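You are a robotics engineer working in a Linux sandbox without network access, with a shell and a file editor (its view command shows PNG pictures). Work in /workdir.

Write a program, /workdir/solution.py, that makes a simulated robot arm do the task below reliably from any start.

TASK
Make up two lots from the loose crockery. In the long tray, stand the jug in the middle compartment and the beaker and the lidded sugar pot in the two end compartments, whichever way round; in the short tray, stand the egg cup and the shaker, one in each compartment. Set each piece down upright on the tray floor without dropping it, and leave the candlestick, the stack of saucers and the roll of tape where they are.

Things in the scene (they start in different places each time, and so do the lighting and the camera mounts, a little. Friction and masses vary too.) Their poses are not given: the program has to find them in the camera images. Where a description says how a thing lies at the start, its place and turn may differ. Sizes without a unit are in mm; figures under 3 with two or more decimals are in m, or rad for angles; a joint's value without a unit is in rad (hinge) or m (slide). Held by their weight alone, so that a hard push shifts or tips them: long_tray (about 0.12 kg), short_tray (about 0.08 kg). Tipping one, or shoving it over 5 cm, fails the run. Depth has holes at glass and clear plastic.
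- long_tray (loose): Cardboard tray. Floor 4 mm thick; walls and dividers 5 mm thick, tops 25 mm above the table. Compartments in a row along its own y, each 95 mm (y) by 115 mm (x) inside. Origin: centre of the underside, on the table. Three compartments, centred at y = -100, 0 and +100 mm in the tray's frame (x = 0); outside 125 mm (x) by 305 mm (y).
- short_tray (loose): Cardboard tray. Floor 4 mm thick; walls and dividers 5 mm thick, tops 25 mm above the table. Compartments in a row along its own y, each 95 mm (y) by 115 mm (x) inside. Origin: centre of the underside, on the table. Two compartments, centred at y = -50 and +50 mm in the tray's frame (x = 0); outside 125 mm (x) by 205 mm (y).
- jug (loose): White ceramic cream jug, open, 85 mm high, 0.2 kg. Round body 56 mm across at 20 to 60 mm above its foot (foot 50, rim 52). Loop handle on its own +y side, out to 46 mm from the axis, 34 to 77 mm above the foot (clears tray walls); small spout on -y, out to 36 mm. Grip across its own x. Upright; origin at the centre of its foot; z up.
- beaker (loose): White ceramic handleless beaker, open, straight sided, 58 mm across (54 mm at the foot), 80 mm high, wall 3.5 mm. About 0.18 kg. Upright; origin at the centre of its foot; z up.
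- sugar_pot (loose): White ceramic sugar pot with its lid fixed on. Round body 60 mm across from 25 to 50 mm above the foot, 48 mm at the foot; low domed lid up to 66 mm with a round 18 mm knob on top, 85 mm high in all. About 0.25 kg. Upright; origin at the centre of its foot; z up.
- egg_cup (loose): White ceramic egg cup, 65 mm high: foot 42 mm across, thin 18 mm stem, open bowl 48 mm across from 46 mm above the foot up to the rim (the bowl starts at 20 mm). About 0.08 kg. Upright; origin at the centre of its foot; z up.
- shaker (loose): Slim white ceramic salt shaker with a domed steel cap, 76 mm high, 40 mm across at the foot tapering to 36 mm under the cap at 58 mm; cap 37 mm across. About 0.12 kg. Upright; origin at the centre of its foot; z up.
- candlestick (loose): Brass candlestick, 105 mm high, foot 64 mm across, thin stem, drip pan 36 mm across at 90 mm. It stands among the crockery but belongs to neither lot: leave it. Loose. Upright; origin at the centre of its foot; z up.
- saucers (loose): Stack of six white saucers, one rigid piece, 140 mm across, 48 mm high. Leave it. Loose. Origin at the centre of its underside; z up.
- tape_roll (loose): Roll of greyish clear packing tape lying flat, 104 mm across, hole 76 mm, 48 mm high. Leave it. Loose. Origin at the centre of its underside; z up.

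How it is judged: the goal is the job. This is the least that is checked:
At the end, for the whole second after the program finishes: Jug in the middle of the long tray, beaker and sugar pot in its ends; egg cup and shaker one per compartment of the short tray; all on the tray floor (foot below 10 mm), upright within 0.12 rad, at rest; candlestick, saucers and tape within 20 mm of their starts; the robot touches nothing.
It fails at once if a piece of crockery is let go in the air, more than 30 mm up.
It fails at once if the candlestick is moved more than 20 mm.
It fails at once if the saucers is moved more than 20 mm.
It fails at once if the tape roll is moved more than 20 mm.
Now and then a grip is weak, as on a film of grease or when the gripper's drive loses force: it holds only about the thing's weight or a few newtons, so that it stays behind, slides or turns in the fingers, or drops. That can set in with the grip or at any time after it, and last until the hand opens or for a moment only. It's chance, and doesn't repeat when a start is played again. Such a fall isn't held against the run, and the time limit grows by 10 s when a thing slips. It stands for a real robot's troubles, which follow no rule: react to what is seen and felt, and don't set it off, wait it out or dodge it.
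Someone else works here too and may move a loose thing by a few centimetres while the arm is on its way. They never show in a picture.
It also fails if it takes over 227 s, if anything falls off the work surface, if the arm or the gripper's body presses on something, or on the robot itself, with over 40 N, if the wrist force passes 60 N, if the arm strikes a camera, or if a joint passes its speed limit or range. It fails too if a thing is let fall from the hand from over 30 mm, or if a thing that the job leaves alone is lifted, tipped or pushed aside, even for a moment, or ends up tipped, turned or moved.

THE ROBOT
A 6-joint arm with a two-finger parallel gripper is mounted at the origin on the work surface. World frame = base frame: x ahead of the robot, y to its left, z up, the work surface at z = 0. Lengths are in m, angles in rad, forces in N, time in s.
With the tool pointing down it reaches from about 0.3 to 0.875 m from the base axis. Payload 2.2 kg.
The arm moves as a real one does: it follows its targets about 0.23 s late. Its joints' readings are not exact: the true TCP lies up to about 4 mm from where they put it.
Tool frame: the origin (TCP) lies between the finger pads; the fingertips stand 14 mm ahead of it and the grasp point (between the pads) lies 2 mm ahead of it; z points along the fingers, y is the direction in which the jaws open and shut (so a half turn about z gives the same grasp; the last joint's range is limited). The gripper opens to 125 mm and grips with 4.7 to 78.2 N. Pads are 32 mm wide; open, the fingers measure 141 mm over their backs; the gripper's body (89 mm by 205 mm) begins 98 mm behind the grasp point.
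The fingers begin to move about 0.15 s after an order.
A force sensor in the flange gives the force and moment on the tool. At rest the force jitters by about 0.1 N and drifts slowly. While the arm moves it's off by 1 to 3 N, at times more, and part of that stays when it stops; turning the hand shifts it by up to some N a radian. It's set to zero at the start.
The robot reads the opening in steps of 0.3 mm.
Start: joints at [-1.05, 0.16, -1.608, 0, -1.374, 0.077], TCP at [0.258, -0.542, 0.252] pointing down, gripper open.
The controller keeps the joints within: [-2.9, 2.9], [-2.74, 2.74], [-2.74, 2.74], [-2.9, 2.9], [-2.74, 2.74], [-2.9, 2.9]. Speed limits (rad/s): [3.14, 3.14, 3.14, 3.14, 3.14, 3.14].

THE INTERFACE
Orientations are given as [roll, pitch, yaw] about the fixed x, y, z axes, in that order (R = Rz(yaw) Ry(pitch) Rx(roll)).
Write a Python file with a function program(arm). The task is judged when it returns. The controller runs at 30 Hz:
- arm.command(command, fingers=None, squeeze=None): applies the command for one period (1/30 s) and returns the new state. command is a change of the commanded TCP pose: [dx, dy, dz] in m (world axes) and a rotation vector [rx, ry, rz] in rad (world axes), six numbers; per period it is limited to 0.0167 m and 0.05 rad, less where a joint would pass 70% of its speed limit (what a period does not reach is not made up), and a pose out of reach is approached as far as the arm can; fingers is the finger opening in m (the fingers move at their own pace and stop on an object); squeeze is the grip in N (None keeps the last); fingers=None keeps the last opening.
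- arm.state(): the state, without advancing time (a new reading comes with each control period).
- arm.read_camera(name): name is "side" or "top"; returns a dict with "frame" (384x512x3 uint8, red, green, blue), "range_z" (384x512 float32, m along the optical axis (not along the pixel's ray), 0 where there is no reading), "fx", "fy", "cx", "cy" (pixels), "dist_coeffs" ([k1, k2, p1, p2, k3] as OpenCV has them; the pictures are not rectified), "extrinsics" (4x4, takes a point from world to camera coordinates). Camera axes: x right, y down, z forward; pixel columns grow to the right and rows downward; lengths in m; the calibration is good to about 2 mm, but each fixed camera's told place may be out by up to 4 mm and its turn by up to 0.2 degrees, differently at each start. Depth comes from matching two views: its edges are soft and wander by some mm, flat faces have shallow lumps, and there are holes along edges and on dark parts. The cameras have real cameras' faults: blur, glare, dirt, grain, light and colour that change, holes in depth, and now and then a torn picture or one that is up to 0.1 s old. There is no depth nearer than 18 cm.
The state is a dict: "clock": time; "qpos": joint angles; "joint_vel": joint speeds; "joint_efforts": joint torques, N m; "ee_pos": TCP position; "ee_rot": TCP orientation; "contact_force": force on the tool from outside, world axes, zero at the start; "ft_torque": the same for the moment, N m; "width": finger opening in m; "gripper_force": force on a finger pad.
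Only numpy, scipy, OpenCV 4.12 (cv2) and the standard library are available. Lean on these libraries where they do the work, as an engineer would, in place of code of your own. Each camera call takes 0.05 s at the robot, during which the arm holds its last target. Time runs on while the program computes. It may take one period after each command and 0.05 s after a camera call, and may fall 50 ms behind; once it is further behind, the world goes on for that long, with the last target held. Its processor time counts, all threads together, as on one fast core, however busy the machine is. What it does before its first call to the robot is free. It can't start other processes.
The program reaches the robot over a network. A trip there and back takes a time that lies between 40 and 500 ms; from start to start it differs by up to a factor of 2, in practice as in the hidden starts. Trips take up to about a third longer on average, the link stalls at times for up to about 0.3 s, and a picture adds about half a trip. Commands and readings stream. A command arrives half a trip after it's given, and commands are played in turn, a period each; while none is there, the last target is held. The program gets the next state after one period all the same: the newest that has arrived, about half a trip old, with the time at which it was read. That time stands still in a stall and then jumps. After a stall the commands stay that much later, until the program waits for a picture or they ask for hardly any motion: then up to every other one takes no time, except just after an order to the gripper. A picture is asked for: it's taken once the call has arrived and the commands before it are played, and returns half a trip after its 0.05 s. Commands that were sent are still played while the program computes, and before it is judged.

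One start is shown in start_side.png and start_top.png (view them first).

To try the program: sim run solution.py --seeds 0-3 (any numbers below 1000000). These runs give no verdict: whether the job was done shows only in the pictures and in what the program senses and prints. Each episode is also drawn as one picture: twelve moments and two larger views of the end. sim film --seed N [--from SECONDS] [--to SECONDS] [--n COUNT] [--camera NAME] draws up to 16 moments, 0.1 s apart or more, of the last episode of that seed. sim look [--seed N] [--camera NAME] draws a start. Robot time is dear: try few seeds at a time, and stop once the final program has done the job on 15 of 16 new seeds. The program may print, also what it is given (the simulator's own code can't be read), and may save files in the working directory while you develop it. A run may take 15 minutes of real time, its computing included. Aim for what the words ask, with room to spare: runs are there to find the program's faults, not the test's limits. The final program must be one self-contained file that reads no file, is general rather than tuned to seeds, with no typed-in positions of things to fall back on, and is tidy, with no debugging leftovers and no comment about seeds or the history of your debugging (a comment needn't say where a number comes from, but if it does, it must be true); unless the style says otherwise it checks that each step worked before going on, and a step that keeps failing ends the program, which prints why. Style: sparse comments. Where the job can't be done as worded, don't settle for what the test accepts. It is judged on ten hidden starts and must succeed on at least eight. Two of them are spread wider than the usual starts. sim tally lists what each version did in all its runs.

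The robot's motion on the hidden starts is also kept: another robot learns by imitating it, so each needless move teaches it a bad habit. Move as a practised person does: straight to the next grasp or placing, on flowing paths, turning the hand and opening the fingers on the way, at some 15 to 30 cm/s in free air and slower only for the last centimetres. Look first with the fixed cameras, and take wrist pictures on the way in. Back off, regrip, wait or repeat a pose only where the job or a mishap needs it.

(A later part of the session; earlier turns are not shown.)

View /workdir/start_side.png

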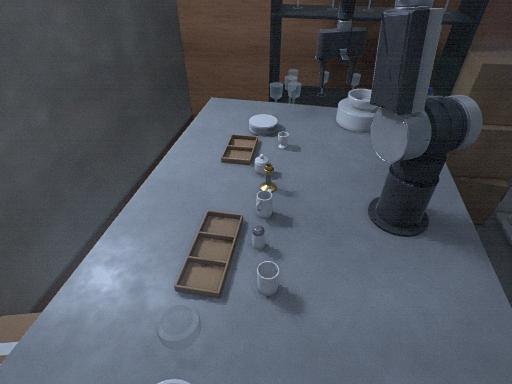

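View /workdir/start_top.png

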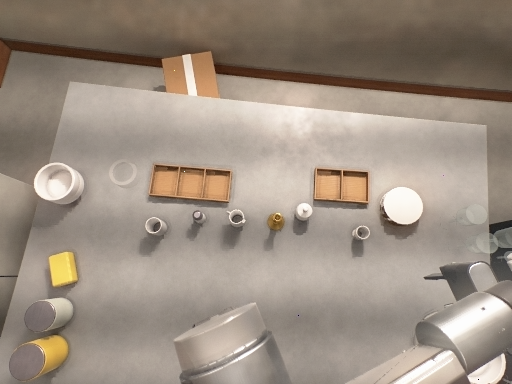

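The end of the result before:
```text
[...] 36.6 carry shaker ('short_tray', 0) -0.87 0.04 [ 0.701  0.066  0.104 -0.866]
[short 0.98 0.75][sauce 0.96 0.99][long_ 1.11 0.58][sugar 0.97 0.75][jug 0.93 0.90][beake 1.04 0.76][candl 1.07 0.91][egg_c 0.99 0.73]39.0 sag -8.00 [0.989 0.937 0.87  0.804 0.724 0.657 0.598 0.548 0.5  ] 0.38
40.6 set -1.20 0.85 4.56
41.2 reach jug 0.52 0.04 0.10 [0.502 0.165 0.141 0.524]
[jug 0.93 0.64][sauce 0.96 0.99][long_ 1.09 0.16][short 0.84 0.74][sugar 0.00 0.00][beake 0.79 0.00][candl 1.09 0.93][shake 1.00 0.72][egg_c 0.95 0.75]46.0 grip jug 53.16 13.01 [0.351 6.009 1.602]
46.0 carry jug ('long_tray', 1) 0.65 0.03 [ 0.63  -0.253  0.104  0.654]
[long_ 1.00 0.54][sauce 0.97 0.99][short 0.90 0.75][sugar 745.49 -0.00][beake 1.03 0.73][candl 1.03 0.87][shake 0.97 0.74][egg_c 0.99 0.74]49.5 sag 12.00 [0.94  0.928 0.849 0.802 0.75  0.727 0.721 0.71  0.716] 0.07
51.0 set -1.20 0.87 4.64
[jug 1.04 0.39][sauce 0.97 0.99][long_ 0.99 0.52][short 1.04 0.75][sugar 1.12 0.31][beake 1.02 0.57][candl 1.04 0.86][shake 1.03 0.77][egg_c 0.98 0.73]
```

View /workdir/pics/film_15_0.png

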